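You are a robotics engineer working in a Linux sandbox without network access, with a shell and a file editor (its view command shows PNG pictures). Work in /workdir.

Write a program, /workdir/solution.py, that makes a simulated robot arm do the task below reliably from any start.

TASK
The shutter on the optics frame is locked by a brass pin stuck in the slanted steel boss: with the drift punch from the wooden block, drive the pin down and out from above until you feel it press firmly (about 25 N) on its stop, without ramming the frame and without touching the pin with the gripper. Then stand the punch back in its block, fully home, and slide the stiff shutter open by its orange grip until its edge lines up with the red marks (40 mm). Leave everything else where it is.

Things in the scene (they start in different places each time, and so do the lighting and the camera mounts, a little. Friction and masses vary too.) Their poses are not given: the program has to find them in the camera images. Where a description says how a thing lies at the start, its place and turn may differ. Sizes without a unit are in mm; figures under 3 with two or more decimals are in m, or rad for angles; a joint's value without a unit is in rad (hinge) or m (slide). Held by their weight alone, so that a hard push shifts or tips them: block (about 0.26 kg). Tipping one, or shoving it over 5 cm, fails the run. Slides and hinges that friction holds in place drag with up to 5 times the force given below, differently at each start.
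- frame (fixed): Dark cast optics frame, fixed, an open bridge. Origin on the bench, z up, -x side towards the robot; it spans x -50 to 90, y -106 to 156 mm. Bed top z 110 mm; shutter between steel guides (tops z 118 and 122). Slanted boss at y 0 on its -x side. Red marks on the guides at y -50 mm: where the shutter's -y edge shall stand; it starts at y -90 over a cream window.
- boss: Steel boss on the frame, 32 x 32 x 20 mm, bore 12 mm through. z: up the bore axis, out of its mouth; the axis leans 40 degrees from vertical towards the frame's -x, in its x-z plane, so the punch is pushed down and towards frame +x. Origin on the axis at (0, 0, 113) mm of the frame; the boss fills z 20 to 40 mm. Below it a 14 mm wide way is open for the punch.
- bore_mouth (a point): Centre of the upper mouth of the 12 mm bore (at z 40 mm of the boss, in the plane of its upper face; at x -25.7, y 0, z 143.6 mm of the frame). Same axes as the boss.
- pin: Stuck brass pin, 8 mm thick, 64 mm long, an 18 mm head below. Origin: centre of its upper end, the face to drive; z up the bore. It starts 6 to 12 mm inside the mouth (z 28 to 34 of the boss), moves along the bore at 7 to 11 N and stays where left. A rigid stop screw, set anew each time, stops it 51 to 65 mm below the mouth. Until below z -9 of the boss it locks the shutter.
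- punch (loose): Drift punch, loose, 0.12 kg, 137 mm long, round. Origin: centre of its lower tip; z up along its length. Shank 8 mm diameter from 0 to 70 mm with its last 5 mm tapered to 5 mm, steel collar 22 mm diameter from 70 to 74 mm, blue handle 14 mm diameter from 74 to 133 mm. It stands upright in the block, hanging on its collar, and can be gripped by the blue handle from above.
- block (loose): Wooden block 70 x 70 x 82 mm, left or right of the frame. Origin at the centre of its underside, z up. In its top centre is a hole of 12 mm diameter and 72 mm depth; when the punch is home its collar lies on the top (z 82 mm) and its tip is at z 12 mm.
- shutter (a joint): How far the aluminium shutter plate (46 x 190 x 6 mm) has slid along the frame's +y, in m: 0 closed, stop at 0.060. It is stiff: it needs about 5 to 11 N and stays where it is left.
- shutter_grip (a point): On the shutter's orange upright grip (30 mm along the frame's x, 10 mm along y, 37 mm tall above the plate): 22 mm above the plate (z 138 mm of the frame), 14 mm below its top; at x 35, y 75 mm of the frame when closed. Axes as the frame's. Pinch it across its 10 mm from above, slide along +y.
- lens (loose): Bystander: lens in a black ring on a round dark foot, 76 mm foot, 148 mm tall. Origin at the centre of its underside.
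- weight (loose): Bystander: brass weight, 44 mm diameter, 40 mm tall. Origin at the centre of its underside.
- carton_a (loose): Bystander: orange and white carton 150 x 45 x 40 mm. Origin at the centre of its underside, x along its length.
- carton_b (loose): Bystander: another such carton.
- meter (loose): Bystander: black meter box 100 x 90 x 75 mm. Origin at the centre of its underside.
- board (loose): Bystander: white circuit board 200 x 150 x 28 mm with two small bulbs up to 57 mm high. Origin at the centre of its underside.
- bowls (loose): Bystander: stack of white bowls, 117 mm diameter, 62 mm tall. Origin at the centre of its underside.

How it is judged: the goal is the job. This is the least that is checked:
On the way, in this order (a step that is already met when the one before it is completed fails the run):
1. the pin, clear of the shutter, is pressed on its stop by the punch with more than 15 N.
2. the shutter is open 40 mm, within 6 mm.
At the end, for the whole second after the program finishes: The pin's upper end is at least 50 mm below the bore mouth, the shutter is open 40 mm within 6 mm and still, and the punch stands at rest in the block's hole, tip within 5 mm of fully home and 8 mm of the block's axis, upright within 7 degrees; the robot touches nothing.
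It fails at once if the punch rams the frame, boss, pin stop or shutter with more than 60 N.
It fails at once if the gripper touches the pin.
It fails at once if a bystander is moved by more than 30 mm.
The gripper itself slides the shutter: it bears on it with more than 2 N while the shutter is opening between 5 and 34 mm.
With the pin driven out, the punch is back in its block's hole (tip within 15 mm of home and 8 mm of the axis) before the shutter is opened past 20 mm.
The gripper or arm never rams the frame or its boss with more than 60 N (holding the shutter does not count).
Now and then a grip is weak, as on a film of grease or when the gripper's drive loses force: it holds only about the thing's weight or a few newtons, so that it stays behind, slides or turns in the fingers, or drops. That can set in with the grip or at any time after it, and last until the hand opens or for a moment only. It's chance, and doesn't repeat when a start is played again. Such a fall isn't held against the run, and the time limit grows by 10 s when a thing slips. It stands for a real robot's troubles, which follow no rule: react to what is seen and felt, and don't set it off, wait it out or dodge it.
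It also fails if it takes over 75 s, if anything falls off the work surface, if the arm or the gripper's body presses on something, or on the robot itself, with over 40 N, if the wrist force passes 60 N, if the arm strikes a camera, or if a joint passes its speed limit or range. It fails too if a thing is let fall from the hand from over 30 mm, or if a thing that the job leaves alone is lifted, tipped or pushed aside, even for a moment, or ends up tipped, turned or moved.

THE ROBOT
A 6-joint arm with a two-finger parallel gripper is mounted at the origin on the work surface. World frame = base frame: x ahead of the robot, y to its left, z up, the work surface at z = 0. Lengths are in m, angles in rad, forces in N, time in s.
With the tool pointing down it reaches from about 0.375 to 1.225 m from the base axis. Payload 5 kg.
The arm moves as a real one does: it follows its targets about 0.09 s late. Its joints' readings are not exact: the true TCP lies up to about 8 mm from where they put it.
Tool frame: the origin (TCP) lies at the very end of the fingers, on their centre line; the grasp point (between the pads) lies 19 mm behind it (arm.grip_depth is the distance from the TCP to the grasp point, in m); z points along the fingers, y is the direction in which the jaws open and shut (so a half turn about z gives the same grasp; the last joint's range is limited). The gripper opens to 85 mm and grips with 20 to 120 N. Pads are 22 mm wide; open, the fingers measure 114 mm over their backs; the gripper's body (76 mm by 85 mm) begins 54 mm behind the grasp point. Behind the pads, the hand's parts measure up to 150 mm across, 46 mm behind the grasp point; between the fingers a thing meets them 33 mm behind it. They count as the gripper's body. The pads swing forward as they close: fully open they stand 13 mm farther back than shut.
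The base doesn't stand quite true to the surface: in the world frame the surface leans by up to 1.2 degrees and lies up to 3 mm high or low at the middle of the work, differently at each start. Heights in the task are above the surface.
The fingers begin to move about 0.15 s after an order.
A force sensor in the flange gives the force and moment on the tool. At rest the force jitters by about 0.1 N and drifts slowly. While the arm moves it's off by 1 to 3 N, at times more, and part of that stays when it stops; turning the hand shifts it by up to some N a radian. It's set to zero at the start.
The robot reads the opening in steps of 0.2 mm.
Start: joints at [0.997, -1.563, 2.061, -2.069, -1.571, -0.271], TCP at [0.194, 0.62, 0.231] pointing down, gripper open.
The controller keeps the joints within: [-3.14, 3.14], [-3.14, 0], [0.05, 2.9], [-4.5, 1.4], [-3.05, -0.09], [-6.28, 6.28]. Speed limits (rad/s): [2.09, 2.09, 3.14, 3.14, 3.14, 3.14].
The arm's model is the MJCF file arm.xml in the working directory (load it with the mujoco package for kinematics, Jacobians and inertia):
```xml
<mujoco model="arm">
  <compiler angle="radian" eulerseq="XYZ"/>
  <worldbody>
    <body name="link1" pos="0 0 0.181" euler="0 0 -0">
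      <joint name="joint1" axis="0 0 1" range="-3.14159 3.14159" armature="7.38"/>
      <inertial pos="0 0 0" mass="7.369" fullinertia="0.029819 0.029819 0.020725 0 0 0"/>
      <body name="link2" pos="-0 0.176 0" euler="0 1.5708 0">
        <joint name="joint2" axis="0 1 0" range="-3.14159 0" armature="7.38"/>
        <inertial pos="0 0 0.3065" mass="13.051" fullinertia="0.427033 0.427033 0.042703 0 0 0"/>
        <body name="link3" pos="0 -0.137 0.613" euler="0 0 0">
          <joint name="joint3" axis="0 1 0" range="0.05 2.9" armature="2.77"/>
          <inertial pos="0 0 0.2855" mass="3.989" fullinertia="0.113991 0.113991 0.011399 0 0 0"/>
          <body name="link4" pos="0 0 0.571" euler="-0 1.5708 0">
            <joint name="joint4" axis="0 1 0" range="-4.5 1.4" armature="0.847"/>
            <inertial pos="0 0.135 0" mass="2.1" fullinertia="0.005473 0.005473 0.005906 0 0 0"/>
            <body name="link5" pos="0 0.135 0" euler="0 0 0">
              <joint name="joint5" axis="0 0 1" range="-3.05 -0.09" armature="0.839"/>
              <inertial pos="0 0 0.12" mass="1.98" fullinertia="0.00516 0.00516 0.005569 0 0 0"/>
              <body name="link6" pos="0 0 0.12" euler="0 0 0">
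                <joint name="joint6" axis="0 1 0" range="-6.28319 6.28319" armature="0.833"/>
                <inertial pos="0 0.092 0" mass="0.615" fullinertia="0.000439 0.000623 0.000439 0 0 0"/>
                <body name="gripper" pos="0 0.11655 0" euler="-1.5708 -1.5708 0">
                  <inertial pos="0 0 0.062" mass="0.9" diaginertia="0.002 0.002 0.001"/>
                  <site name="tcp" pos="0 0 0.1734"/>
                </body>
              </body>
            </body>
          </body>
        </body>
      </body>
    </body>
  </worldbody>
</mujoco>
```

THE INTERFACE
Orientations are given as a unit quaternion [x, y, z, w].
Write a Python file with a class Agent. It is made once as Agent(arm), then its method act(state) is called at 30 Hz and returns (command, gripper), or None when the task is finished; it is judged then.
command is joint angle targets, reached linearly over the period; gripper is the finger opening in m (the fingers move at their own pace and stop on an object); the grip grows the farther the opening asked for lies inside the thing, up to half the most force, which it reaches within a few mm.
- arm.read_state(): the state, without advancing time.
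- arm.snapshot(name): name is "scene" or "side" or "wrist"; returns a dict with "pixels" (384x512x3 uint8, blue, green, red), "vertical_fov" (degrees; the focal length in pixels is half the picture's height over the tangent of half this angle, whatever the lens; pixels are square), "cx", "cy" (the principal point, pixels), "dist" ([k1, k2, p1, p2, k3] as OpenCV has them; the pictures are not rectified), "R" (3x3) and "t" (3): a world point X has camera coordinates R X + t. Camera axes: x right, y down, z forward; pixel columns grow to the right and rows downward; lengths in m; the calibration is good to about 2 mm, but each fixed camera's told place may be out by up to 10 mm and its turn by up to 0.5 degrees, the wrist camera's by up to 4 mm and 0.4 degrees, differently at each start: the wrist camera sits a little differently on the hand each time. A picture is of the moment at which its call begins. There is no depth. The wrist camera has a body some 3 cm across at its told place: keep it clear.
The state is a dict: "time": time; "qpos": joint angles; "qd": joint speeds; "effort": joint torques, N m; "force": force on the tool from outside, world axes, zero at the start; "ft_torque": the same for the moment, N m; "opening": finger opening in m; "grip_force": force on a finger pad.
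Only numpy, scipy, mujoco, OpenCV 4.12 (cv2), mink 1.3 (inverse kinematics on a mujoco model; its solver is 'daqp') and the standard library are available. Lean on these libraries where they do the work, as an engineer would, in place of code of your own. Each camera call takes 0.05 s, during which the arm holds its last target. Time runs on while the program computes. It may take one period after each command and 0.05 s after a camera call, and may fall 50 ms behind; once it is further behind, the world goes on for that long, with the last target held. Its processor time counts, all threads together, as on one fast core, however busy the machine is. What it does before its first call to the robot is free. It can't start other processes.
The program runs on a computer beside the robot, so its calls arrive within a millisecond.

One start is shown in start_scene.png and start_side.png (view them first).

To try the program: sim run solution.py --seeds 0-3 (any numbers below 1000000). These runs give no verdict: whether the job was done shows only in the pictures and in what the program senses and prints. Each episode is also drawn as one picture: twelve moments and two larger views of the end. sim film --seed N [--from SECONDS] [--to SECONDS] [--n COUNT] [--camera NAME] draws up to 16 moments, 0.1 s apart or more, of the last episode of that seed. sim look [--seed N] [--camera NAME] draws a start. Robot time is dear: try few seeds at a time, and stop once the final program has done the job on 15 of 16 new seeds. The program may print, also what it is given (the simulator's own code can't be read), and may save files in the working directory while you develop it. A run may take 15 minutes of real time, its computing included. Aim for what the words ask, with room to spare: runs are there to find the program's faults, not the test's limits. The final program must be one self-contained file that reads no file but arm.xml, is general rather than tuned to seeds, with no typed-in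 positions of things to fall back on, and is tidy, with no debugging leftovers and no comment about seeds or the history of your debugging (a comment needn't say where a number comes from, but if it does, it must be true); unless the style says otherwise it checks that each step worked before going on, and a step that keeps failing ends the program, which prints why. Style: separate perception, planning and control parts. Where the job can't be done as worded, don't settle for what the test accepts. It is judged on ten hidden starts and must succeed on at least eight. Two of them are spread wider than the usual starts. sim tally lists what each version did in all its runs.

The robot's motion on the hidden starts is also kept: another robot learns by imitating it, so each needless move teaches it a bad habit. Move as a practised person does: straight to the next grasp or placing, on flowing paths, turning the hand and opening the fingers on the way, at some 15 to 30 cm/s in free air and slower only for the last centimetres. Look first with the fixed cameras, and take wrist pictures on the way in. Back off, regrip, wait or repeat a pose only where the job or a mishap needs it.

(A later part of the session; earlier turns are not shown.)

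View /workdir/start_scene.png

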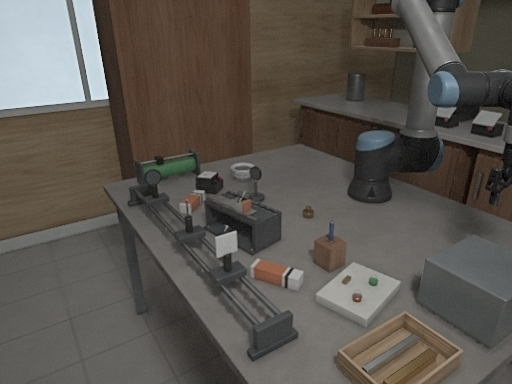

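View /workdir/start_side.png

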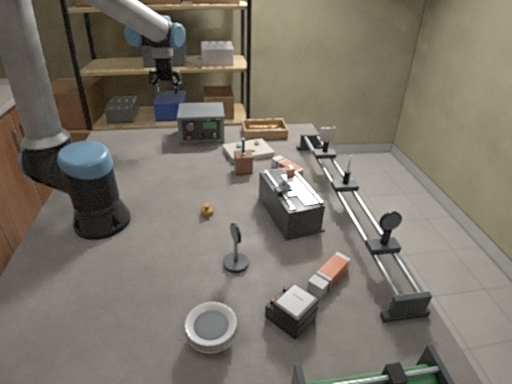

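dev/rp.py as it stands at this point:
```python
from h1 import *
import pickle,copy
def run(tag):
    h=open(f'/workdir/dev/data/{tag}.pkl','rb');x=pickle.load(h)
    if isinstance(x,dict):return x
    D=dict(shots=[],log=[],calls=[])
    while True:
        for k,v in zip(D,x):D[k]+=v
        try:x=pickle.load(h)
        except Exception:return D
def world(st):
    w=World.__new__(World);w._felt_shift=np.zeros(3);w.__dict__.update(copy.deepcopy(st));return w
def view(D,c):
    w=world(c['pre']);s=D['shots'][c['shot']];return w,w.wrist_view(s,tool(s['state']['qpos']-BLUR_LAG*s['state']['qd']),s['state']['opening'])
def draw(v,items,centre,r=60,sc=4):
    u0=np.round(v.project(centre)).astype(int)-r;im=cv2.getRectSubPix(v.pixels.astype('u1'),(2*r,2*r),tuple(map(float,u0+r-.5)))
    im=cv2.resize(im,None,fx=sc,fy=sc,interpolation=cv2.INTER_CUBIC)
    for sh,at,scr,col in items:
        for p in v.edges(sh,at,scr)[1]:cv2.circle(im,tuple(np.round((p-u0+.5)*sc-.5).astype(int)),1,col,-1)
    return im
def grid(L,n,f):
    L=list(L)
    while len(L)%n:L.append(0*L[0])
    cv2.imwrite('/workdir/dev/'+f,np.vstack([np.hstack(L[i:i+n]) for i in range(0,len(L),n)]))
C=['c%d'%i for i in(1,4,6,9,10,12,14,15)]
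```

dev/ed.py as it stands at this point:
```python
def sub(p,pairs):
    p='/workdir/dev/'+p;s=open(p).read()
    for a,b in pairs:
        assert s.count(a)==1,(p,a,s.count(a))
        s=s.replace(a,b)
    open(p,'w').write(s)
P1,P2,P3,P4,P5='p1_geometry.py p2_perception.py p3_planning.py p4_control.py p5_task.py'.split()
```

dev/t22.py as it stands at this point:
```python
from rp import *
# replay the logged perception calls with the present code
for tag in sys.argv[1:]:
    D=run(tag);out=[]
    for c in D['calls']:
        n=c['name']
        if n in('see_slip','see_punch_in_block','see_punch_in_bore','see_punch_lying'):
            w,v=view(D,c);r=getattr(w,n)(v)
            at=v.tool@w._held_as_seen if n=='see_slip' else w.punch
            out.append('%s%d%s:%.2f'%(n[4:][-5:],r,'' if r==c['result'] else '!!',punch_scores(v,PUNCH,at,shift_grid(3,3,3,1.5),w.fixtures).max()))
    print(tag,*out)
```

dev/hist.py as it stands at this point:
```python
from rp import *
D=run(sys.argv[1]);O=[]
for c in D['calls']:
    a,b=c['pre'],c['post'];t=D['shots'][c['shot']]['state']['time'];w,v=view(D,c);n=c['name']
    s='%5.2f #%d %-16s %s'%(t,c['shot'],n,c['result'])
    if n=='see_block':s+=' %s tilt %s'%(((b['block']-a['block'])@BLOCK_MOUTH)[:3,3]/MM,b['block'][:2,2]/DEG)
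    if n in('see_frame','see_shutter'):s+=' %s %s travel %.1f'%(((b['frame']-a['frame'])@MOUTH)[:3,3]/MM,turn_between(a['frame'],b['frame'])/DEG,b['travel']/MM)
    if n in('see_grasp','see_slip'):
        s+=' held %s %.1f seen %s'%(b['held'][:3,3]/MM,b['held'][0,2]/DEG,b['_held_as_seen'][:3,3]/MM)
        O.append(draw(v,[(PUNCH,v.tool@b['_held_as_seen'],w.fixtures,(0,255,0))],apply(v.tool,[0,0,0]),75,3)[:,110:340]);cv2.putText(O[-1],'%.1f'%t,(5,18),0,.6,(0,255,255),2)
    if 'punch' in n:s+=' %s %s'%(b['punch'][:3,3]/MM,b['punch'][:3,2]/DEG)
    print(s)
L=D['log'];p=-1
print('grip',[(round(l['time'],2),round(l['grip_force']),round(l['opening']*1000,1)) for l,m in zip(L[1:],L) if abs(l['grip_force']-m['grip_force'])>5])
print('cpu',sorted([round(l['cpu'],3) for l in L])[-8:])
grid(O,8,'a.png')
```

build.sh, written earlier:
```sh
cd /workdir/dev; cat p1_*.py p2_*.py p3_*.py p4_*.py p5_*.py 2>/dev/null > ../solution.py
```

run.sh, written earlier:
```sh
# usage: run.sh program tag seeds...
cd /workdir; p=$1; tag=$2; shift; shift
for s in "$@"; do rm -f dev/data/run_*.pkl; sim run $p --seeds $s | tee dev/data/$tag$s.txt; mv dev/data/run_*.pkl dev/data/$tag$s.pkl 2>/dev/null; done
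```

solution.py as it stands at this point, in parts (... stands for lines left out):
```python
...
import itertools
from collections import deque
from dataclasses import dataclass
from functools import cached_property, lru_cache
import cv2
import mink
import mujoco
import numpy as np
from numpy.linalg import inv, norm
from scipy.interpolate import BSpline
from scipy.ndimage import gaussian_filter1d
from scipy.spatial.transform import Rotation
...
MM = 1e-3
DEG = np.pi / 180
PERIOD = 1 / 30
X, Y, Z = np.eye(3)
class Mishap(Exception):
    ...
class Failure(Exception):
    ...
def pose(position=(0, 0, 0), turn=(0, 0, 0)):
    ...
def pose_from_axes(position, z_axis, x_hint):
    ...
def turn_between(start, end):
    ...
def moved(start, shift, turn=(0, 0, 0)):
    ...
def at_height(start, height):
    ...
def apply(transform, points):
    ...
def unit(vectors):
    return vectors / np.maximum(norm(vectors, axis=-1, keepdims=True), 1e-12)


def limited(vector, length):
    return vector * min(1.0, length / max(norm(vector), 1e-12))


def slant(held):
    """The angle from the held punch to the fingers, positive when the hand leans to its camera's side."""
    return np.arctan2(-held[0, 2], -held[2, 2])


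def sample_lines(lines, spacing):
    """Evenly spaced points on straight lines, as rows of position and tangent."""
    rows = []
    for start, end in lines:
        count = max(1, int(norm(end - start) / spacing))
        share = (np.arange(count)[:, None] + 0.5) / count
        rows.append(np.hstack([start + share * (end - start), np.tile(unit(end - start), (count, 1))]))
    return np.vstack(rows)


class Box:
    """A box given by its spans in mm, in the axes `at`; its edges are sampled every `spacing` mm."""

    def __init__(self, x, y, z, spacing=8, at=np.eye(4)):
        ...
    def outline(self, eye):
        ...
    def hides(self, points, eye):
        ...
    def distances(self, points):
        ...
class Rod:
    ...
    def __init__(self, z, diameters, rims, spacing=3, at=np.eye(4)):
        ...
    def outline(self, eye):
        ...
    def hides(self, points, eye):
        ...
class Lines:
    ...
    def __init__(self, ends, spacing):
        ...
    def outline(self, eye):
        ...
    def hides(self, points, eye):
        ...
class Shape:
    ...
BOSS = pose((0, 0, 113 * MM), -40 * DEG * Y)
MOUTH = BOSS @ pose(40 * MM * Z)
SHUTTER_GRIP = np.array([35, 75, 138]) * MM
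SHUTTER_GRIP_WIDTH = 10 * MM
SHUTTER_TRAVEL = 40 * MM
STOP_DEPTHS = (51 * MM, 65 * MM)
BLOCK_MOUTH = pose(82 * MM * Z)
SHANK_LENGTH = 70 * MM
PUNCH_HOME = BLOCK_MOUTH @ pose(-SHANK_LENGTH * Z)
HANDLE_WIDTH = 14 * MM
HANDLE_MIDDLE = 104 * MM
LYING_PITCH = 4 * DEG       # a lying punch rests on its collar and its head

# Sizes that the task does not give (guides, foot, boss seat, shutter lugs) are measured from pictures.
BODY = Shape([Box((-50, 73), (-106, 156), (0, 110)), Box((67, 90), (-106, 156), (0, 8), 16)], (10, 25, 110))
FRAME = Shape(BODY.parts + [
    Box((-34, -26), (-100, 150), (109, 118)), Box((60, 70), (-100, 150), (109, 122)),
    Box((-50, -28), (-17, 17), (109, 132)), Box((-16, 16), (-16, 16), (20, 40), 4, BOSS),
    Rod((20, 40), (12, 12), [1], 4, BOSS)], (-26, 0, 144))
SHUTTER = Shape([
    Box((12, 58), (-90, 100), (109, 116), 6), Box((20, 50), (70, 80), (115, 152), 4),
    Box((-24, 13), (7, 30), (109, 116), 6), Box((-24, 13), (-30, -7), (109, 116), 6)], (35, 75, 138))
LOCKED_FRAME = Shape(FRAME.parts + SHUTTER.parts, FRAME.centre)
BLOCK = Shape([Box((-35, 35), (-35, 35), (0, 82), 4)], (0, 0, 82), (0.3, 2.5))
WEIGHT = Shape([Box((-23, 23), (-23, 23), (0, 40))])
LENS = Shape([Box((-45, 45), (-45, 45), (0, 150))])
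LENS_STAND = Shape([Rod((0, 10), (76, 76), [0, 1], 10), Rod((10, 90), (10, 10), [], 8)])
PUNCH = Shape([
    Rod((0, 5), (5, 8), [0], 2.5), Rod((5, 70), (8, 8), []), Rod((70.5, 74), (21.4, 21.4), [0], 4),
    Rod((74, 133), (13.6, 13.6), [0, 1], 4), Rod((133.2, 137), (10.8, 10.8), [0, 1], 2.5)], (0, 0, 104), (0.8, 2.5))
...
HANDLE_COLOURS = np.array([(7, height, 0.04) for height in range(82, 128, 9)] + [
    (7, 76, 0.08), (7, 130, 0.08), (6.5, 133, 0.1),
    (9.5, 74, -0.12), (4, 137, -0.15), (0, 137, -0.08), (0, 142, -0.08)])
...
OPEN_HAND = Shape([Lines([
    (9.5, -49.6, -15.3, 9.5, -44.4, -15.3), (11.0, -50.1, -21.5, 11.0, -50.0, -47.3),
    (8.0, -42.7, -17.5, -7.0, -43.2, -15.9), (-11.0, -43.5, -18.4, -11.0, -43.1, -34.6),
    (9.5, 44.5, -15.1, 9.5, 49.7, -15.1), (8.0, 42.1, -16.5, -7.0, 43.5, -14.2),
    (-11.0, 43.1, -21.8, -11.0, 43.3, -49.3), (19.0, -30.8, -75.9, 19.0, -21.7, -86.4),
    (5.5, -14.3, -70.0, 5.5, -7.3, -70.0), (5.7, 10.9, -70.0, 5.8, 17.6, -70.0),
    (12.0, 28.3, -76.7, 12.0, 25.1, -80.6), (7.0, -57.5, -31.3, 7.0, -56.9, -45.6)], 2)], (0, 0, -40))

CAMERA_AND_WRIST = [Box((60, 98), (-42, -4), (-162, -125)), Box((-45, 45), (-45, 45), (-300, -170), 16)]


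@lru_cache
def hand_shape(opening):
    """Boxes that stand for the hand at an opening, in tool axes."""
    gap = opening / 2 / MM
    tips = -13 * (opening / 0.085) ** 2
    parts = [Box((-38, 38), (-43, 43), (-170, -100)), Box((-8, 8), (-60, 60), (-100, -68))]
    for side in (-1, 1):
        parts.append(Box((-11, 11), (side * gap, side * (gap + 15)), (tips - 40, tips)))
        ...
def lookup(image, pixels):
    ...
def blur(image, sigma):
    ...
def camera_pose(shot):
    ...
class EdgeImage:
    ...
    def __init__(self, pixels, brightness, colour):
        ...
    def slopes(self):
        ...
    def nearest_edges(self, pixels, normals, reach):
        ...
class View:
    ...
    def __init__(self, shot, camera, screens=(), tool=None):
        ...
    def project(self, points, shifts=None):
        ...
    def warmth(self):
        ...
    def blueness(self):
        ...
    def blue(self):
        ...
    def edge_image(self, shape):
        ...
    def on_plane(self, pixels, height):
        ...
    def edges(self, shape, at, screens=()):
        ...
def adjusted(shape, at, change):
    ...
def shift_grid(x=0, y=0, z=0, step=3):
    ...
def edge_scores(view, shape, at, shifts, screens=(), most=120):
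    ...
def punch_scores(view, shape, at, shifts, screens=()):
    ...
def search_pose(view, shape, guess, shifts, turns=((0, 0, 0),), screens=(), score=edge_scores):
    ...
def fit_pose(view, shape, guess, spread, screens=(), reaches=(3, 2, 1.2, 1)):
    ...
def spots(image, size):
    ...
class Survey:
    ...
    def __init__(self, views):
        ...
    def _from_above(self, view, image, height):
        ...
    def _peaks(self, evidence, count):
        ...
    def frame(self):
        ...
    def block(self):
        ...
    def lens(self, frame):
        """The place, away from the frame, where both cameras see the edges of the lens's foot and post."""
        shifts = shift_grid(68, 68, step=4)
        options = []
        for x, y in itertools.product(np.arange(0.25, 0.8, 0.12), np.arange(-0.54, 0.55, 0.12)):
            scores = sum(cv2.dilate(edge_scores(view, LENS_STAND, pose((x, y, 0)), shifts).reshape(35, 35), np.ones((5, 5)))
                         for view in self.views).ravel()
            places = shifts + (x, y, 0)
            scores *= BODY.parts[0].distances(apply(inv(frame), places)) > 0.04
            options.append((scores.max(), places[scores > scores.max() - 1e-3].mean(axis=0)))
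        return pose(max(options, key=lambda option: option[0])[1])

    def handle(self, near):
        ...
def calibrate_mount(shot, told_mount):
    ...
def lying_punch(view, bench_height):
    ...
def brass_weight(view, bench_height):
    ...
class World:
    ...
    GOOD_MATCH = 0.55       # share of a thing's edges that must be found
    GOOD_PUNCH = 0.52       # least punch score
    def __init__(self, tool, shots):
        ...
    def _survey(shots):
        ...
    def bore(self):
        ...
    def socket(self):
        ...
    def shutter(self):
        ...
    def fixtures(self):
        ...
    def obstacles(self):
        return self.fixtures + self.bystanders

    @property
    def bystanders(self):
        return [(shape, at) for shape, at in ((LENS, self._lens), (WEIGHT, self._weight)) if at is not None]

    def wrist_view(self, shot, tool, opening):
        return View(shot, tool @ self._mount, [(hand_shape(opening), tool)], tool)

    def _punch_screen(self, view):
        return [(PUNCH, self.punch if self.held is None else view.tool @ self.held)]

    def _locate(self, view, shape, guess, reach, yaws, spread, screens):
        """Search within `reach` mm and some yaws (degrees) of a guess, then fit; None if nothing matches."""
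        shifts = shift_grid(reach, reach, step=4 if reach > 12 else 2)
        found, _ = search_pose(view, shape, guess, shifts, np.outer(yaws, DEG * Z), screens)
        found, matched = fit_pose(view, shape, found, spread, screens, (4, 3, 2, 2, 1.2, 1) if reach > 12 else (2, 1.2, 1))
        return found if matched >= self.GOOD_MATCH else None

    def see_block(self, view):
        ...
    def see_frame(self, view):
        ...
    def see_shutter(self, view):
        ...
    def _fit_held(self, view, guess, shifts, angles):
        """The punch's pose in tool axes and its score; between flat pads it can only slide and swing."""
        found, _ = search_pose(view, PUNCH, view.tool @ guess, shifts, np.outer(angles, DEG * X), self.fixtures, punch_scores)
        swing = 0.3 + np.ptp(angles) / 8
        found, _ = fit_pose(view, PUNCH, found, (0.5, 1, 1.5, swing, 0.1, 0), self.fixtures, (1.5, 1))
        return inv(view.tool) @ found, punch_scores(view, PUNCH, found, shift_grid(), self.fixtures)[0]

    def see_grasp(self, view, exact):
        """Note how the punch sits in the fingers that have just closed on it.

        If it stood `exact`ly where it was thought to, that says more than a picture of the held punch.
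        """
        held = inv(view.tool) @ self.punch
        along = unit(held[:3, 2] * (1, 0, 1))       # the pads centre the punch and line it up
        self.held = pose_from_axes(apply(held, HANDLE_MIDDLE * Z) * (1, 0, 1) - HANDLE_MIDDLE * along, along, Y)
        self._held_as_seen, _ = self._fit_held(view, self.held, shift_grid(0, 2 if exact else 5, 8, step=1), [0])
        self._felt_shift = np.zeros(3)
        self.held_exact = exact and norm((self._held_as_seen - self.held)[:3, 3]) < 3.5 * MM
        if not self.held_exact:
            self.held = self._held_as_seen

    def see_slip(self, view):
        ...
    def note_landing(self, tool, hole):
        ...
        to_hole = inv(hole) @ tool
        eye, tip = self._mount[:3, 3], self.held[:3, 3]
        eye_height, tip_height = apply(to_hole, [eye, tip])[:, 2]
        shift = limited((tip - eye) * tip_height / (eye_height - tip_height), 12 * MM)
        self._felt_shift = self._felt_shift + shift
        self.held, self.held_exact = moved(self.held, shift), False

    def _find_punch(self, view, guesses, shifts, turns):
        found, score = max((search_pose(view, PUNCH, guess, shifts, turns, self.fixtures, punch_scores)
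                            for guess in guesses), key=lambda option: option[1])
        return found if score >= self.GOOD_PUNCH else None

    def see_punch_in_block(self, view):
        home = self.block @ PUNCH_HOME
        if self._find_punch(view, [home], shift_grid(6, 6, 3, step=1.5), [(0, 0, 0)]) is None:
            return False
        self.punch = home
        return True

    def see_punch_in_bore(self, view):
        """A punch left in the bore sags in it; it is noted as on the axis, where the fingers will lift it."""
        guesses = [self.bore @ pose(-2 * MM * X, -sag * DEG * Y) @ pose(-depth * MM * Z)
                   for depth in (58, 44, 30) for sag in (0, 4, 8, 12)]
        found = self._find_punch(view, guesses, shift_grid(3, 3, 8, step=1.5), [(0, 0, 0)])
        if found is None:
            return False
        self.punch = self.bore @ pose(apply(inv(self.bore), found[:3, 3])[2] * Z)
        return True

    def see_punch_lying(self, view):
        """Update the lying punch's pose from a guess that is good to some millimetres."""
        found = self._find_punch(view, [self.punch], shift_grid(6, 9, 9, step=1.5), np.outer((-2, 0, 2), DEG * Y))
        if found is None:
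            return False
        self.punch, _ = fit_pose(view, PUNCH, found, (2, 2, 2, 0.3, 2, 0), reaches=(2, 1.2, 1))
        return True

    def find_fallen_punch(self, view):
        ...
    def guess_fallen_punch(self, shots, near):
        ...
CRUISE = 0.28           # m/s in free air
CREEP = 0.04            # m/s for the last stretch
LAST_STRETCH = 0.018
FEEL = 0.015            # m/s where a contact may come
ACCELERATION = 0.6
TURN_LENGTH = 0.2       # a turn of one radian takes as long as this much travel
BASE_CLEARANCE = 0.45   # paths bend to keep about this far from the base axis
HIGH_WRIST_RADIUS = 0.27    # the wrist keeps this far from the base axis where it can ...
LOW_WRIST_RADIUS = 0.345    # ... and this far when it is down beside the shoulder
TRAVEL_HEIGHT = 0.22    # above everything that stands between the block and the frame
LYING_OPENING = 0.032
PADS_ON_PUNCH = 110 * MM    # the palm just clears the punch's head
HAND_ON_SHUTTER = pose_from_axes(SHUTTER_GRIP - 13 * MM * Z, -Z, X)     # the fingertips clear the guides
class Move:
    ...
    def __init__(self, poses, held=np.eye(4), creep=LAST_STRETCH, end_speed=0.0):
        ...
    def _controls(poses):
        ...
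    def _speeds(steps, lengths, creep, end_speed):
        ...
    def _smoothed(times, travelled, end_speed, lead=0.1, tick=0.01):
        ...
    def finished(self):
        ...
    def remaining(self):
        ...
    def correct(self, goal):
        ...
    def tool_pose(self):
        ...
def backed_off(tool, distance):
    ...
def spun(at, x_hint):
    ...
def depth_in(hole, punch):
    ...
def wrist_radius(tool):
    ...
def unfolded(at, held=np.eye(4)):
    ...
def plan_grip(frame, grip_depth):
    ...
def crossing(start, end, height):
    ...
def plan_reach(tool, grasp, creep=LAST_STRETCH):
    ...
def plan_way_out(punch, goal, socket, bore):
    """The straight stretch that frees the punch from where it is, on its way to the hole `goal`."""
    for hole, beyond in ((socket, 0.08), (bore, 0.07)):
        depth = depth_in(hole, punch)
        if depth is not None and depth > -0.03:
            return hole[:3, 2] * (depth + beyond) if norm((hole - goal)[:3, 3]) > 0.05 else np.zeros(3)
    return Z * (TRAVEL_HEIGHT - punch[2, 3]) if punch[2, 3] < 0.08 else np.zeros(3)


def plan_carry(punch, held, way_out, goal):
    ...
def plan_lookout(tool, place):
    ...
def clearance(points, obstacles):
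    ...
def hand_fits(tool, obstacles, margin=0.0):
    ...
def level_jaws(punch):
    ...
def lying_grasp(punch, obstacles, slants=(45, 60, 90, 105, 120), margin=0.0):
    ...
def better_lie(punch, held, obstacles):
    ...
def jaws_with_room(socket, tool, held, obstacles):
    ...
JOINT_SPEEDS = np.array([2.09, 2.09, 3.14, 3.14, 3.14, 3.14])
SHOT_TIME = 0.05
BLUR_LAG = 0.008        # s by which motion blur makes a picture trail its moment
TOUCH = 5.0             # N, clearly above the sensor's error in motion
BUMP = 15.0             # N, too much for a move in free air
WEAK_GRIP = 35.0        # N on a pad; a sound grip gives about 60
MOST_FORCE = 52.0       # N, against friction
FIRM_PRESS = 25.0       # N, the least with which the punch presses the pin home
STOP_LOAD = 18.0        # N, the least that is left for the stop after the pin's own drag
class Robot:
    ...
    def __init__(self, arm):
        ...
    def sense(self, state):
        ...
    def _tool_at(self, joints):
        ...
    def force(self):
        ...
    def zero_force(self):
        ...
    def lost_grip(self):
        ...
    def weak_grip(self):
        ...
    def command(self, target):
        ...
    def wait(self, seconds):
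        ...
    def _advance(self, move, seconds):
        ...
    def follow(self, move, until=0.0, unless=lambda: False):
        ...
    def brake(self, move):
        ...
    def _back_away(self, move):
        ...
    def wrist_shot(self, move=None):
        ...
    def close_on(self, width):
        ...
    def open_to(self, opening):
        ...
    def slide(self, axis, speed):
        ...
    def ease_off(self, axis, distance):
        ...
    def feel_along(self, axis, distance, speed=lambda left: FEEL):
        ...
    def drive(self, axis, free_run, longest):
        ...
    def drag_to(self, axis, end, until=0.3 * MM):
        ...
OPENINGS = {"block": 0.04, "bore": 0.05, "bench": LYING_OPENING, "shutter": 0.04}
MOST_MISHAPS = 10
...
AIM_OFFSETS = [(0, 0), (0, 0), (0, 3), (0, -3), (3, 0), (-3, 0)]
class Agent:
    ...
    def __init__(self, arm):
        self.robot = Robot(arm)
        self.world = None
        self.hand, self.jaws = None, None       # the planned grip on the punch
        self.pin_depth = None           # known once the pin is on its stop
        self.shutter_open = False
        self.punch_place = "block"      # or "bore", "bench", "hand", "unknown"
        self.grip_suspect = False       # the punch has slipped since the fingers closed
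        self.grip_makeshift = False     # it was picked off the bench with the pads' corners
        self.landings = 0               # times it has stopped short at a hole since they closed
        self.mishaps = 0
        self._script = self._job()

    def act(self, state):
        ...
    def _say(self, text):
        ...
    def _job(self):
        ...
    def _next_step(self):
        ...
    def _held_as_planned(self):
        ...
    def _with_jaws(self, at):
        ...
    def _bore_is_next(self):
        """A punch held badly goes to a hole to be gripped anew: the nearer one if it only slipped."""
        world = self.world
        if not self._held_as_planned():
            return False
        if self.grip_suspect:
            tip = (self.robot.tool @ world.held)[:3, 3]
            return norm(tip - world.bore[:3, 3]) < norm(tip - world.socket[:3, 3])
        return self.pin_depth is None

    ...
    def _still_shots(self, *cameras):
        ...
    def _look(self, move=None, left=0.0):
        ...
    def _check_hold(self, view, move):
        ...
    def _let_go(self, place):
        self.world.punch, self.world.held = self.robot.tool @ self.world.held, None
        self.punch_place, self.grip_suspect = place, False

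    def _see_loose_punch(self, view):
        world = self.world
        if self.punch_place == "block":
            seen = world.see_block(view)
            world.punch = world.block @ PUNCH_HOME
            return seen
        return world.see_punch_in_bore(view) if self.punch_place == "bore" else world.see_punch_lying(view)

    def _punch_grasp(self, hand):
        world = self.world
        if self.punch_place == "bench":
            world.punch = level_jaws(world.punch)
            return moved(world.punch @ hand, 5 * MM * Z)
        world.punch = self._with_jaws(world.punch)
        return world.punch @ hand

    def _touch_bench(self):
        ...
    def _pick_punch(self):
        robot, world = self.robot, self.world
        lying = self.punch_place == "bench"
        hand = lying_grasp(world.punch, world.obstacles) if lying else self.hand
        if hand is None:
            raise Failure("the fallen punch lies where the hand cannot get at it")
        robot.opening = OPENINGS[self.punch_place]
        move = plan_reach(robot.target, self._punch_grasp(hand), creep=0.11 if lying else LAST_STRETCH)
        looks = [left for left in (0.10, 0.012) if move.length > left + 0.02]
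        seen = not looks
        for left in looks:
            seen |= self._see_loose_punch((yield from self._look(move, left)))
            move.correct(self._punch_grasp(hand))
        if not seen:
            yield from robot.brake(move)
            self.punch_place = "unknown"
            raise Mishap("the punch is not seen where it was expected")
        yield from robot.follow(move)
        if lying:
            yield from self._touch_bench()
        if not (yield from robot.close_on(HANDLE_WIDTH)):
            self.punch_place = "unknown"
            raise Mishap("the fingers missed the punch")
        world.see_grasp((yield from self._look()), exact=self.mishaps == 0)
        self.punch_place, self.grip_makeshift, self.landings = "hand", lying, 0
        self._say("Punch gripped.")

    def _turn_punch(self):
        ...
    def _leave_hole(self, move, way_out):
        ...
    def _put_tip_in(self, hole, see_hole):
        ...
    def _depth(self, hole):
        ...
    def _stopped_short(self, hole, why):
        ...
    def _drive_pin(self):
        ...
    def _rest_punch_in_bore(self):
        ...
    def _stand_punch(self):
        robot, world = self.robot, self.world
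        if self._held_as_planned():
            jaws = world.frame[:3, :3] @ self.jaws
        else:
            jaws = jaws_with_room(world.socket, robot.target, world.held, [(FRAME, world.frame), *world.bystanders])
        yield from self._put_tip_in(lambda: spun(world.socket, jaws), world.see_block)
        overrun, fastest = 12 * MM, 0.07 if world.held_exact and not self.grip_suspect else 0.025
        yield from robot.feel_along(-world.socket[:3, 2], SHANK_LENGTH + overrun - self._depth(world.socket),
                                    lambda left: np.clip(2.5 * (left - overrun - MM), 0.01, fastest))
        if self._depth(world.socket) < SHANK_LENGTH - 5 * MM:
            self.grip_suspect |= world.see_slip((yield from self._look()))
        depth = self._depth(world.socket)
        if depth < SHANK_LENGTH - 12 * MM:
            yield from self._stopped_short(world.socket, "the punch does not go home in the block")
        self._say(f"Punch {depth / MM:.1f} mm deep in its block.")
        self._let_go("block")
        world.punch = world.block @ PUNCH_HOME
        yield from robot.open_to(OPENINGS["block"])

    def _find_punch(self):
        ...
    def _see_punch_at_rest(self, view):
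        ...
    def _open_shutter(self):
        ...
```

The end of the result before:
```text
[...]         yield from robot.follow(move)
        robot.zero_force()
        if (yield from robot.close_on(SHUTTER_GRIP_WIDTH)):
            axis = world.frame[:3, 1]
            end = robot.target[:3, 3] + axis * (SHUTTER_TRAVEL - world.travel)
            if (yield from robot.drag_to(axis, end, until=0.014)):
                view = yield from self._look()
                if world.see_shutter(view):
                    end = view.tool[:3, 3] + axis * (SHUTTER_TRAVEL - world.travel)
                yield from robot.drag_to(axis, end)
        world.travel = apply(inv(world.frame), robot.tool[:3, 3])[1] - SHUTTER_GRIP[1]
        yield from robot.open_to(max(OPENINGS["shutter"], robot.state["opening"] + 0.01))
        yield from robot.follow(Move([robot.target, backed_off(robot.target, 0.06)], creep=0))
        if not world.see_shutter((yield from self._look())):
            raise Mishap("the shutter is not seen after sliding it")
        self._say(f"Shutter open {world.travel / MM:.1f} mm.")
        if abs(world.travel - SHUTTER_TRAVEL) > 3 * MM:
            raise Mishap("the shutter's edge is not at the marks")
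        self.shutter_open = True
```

```bash
cd /workdir/dev; python - <<'E'
from rp import *
D=run('d102');O=[]
for c in D['calls']:
    if c['name']=='see_punch_in_bore':
        w,v=view(D,c);res=[]
        for sag in range(0,13,2):
            g=[w.bore @ pose(-2 * MM * X, -sag * DEG * Y) @ pose(-d * MM * Z) for d in(58,)]
            f,s=search_pose(v,PUNCH,g[0],shift_grid(3,3,8,step=1),screens=w.fixtures,score=punch_scores);res.append((s,sag,f))
            print(sag,'%.2f'%s,apply(inv(w.bore)@f,[[0,0,0],[0,0,.11]]).ravel()/MM)
        f=max(res,key=lambda r:r[0])[2];O.append(draw(v,[(PUNCH,f,w.fixtures,(0,255,0))],apply(f,[0,0,.09]),75,4));print()
grid(O,3,'a.png')
E
```

View /workdir/dev/a.png

```text
0 0.55 [ -5.   2. -50.  -5.   2.  60.]
2 0.77 [ -2.2   2.  -51.   -6.1   2.   58.9]
4 0.81 [  0.9   1.  -55.9  -6.8   1.   53.8]
6 0.83 [  4.3  -0.  -59.7  -7.2  -0.   49.7]
8 0.81 [  7.2  -2.  -65.4  -8.1  -2.   43.6]
10 0.76 [ 11.3  -2.  -63.7  -7.8  -2.   44.7]
12 0.68 [ 14.7  -1.  -63.9  -8.2  -1.   43.7]

0 0.51 [ -5.   0. -50.  -5.   0.  60.]
2 0.81 [ -3.2   1.  -52.1  -7.    1.   57.9]
4 0.88 [ -0.   -0.  -57.   -7.7  -0.   52.7]
6 0.92 [  4.2  -1.  -58.7  -7.3  -1.   50.7]
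8 0.89 [  8.   -3.  -64.2  -7.3  -3.   44.7]
10 0.81 [ 11.4  -3.  -64.7  -7.7  -3.   43.7]
12 0.69 [ 14.7  -3.  -63.9  -8.2  -3.   43.7]

0 0.55 [ -5.  -3. -61.  -5.  -3.  49.]
2 0.80 [ -2.7  -3.  -66.1  -6.5  -3.   43.9]
4 0.95 [  0.2  -0.  -60.   -7.5  -0.   49.7]
6 0.98 [  4.1   1.  -57.7  -7.4   1.   51.7]
8 0.96 [  8.2  -0.  -58.1  -7.1  -0.   50.8]
10 0.90 [ 11.9  -2.  -61.5  -7.2  -2.   46.8]
12 0.69 [ 14.2  -3.  -62.   -8.6  -3.   45.6]
```

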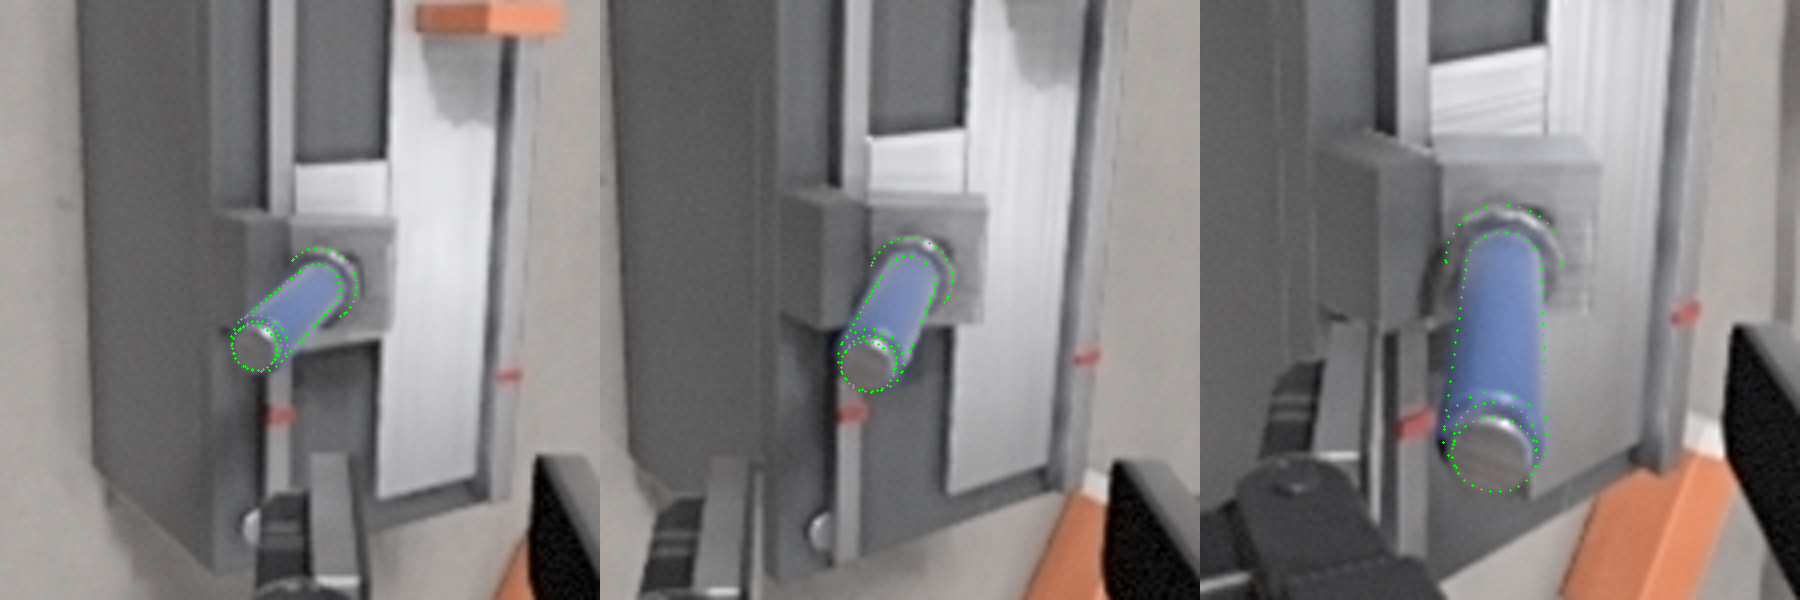

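```bash
cd /workdir/dev; python - <<'E'
from ed import *
sub(P1,[('''LYING_PITCH = 4 * DEG       # a lying punch rests on its collar and its head
''','''LYING_PITCH = 4 * DEG       # a lying punch rests on its collar and its head
SAG_IN_BORE = pose(-2 * MM * X, -6 * DEG * Y)       # of a punch left on the driven pin
'''),
('''def slant(held):
    """The angle from the held punch to the fingers, positive when the hand leans to its camera's side."""
    return np.arctan2(-held[0, 2], -held[2, 2])


''',''),
('''@lru_cache
def hand_shape''','''def slant(held):
    """The angle from the held punch to the fingers, positive when the hand leans to its camera's side."""
    return np.arctan2(-held[0, 2], -held[2, 2])


def between_pads(punch, tool):
    """The punch's pose once the pads have centred it and lined it up."""
    held = inv(tool) @ punch
    along = unit(held[:3, 2] * (1, 0, 1))
    return tool @ pose_from_axes(apply(held, HANDLE_MIDDLE * Z) * (1, 0, 1) - HANDLE_MIDDLE * along, along, Y)


@lru_cache
def hand_shape''')])
s=open(P2).read()
a=s.index('        """A punch left in the bore sags');b=s.index('    def see_punch_lying')
sub(P2,[(s[a:b],'''        found = self._find_punch(view, self.punch_in_bore(58 * MM), shift_grid(3, 3, 18, step=1.5))
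        if found is None:
            return False
        self.punch = self.punch_in_bore(-apply(inv(self.bore), found[:3, 3])[2])
        return True

'''),
("""        held = inv(view.tool) @ self.punch
        along = unit(held[:3, 2] * (1, 0, 1))       # the pads centre the punch and line it up
        self.held = pose_from_axes(apply(held, HANDLE_MIDDLE * Z) * (1, 0, 1) - HANDLE_MIDDLE * along, along, Y)
""","""        self.held = inv(view.tool) @ between_pads(self.punch, view.tool)
"""),
("""    def _find_punch(self, view, guesses, shifts, turns):
        found, score = max((search_pose(view, PUNCH, guess, shifts, turns, self.fixtures, punch_scores)
                            for guess in guesses), key=lambda option: option[1])
""","""    def _find_punch(self, view, guess, shifts, turns=((0, 0, 0),)):
        found, score = search_pose(view, PUNCH, guess, shifts, turns, self.fixtures, punch_scores)
"""),
("[home], shift_grid(6, 6, 3, step=1.5), [(0, 0, 0)])","home, shift_grid(6, 6, 3, step=1.5))"),
("view, [self.punch], ","view, self.punch, "),
("""    def wrist_view(""","""    def punch_in_bore(self, depth):
        return self.bore @ SAG_IN_BORE @ pose(-depth * Z)

    def wrist_view("""),
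("""            scores = sum(cv2.dilate(edge_scores(view, LENS_STAND, pose((x, y, 0)), shifts).reshape(35, 35), np.ones((5, 5)))
                         for view in self.views).ravel()
""","""            maps = [edge_scores(view, LENS_STAND, pose((x, y, 0)), shifts).reshape(35, 35) for view in self.views]
            scores = sum(cv2.dilate(scores, np.ones((5, 5))) for scores in maps).ravel()
"""),
("""        found, matched = fit_pose(view, shape, found, spread, screens, (4, 3, 2, 2, 1.2, 1) if reach > 12 else (2, 1.2, 1))
""","""        reaches = (4, 3, 2, 2, 1.2, 1) if reach > 12 else (2, 1.2, 1)
        found, matched = fit_pose(view, shape, found, spread, screens, reaches)
"""),
("""        found, _ = search_pose(view, PUNCH, view.tool @ guess, shifts, np.outer(angles, DEG * X), self.fixtures, punch_scores)
""","""        turns = np.outer(angles, DEG * X)
        found, _ = search_pose(view, PUNCH, view.tool @ guess, shifts, turns, self.fixtures, punch_scores)
"""),
])
sub(P3,[("return hole[:3, 2] * (depth + beyond)","return punch[:3, 2] * (depth + beyond)")])
sub(P5,[
("""        self.world.punch, self.world.held = self.robot.tool @ self.world.held, None
        self.punch_place, self.grip_suspect = place, False
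""","""        world = self.world
        if place == "block":
            world.punch = world.block @ PUNCH_HOME
        else:
            world.punch = world.punch_in_bore(self.pin_depth) if place == "bore" else self.robot.tool @ world.held
        world.held, self.punch_place, self.grip_suspect = None, place, False
"""),
("""        self._let_go("block")
        world.punch = world.block @ PUNCH_HOME
""","""        self._let_go("block")
"""),
("""        world.punch = self._with_jaws(world.punch)
        return""","""        if self.punch_place == "bore":
            world.punch = between_pads(world.punch, self._with_jaws(world.bore) @ hand)
        else:
            world.punch = self._with_jaws(world.punch)
        return"""),
("exact=self.mishaps == 0)",'exact=self.punch_place == "block" and self.mishaps == 0)'),
("""        self.hand, self.jaws = None, None       # the planned grip on the punch
""","""        self.hand = self.jaws = None    # the planned grip on the punch
"""),
])
E
cd ..; sh dev/build.sh; cd dev; python t22.py d102 d3 | tr ' ' '\n' | grep -v slip | tr '\n' ' '; echo '{"after":"Pin","delay":0.1,"dur":0.15,"open":0.0138}' > inject.json; sh run.sh dev/inject.py d 55; python hist.py d55
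```

```text
d102 block0:0.15 _bore1:0.82 _bore1:0.91 _bore1:0.98 block1:1.13 d3 block0:0.17 _bore0:0.17 block0:0.01 _bore0:0.01 lying1:0.82 lying1:0.83 block1:1.08 seed 55: ran (31.84 s, 0.11 s of it while the program computed)
  peaks (forces smoothed over 0.04 s; joint_speed as a share of its limit): {'wrist_N': 31.37, 'joint_speed': 0.55}
  printed:
      5.9 s  Punch gripped.
     14.3 s  Pin 66.7 mm deep, pressed with 25.4 N after a drag of 8.6 N.
     14.7 s  Mishap: the grip went weak.
     15.9 s  The grip is not to be trusted; taking a new one.
     17.4 s  Punch gripped.
     24.3 s  Punch 69.0 mm deep in its block.
     30.5 s  Shutter open 40.4 mm.
     30.5 s  Done.
seed 55 drawn, picture: /workdir/pics/film_102_55.png
1 run
 4.53 #3 see_block        True [-2.4 10.2  8.4] tilt [-0.1  0.1]
 5.11 #4 see_block        True [-0.4 -1.6  0. ] tilt [-0.1  0.2]
 5.89 #5 see_grasp        None held [37.6  0.  84.7] -19.6 seen [36.4  0.2 85. ]
 6.58 #6 see_slip         False held [37.6  0.  84.7] -19.6 seen [36.4  0.2 85. ]
 7.99 #7 see_slip         False held [37.6  0.  84.7] -19.6 seen [36.4  0.2 85. ]
 7.99 #7 see_frame        True [ 0.6  2.1 -2.5] [-0.9  0.8 -0.6] travel 0.0
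 8.57 #8 see_slip         False held [37.6  0.  84.7] -19.6 seen [36.4  0.2 85. ]
 8.57 #8 see_frame        True [1.  2.2 1.5] [-0.  -0.4  0. ] travel 0.0
14.26 #9 see_slip         False held [37.6  0.  84.7] -19.6 seen [36.4  0.2 85. ]
14.74 #10 see_slip         False held [37.6  0.  84.7] -19.6 seen [36.4  0.2 85. ]
17.43 #11 see_grasp        None held [35.7  0.1 86.4] -19.6 seen [35.7  0.1 86.4]
18.04 #12 see_slip         False held [35.4  0.2 87.9] -19.5 seen [35.4  0.2 87.9]
19.52 #13 see_slip         False held [35.9  0.2 85.5] -19.7 seen [35.9  0.2 85.5]
19.52 #13 see_block        True [0.8 1.  0.1] tilt [-0.1  0.3]
20.11 #14 see_slip         False held [35.6  0.1 84.1] -19.9 seen [35.6  0.1 84.1]
20.11 #14 see_block        True [-0.8 -1.2 -0.1] tilt [-0.1  0.2]
25.02 #15 see_punch_in_block True [ 342.3 -376.8   20.3] [-0.1  0.2 57.3]
26.68 #16 see_frame        True [ 0.4 -0.5  1. ] [ 0.2 -0.4  0. ] travel 0.0
27.02 #17 see_frame        True [0.8 1.9 0.6] [ 0. -0.  0.] travel 0.0
29.01 #18 see_shutter      True [ 0.   0.  -0.7] [ 0. -0. -0.] travel 26.9
30.49 #19 see_shutter      True [ 0.5 -0.  -0.1] [0.  0.2 0. ] travel 40.4
grip [(5.86, 58, 12.6), (14.54, 19, 13.5), (14.57, 6, 13.7), (14.68, 43, 12.8), (14.71, 58, 12.6), (16.09, 4, 14.0), (17.39, 58, 12.6), (24.43, 4, 14.0), (28.11, 25, 9.3), (28.14, 63, 8.9), (29.56, 3, 10.3)]
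cpu [0.064, 0.071, 0.071, 0.074, 0.075, 0.077, 0.087, 0.169]
```

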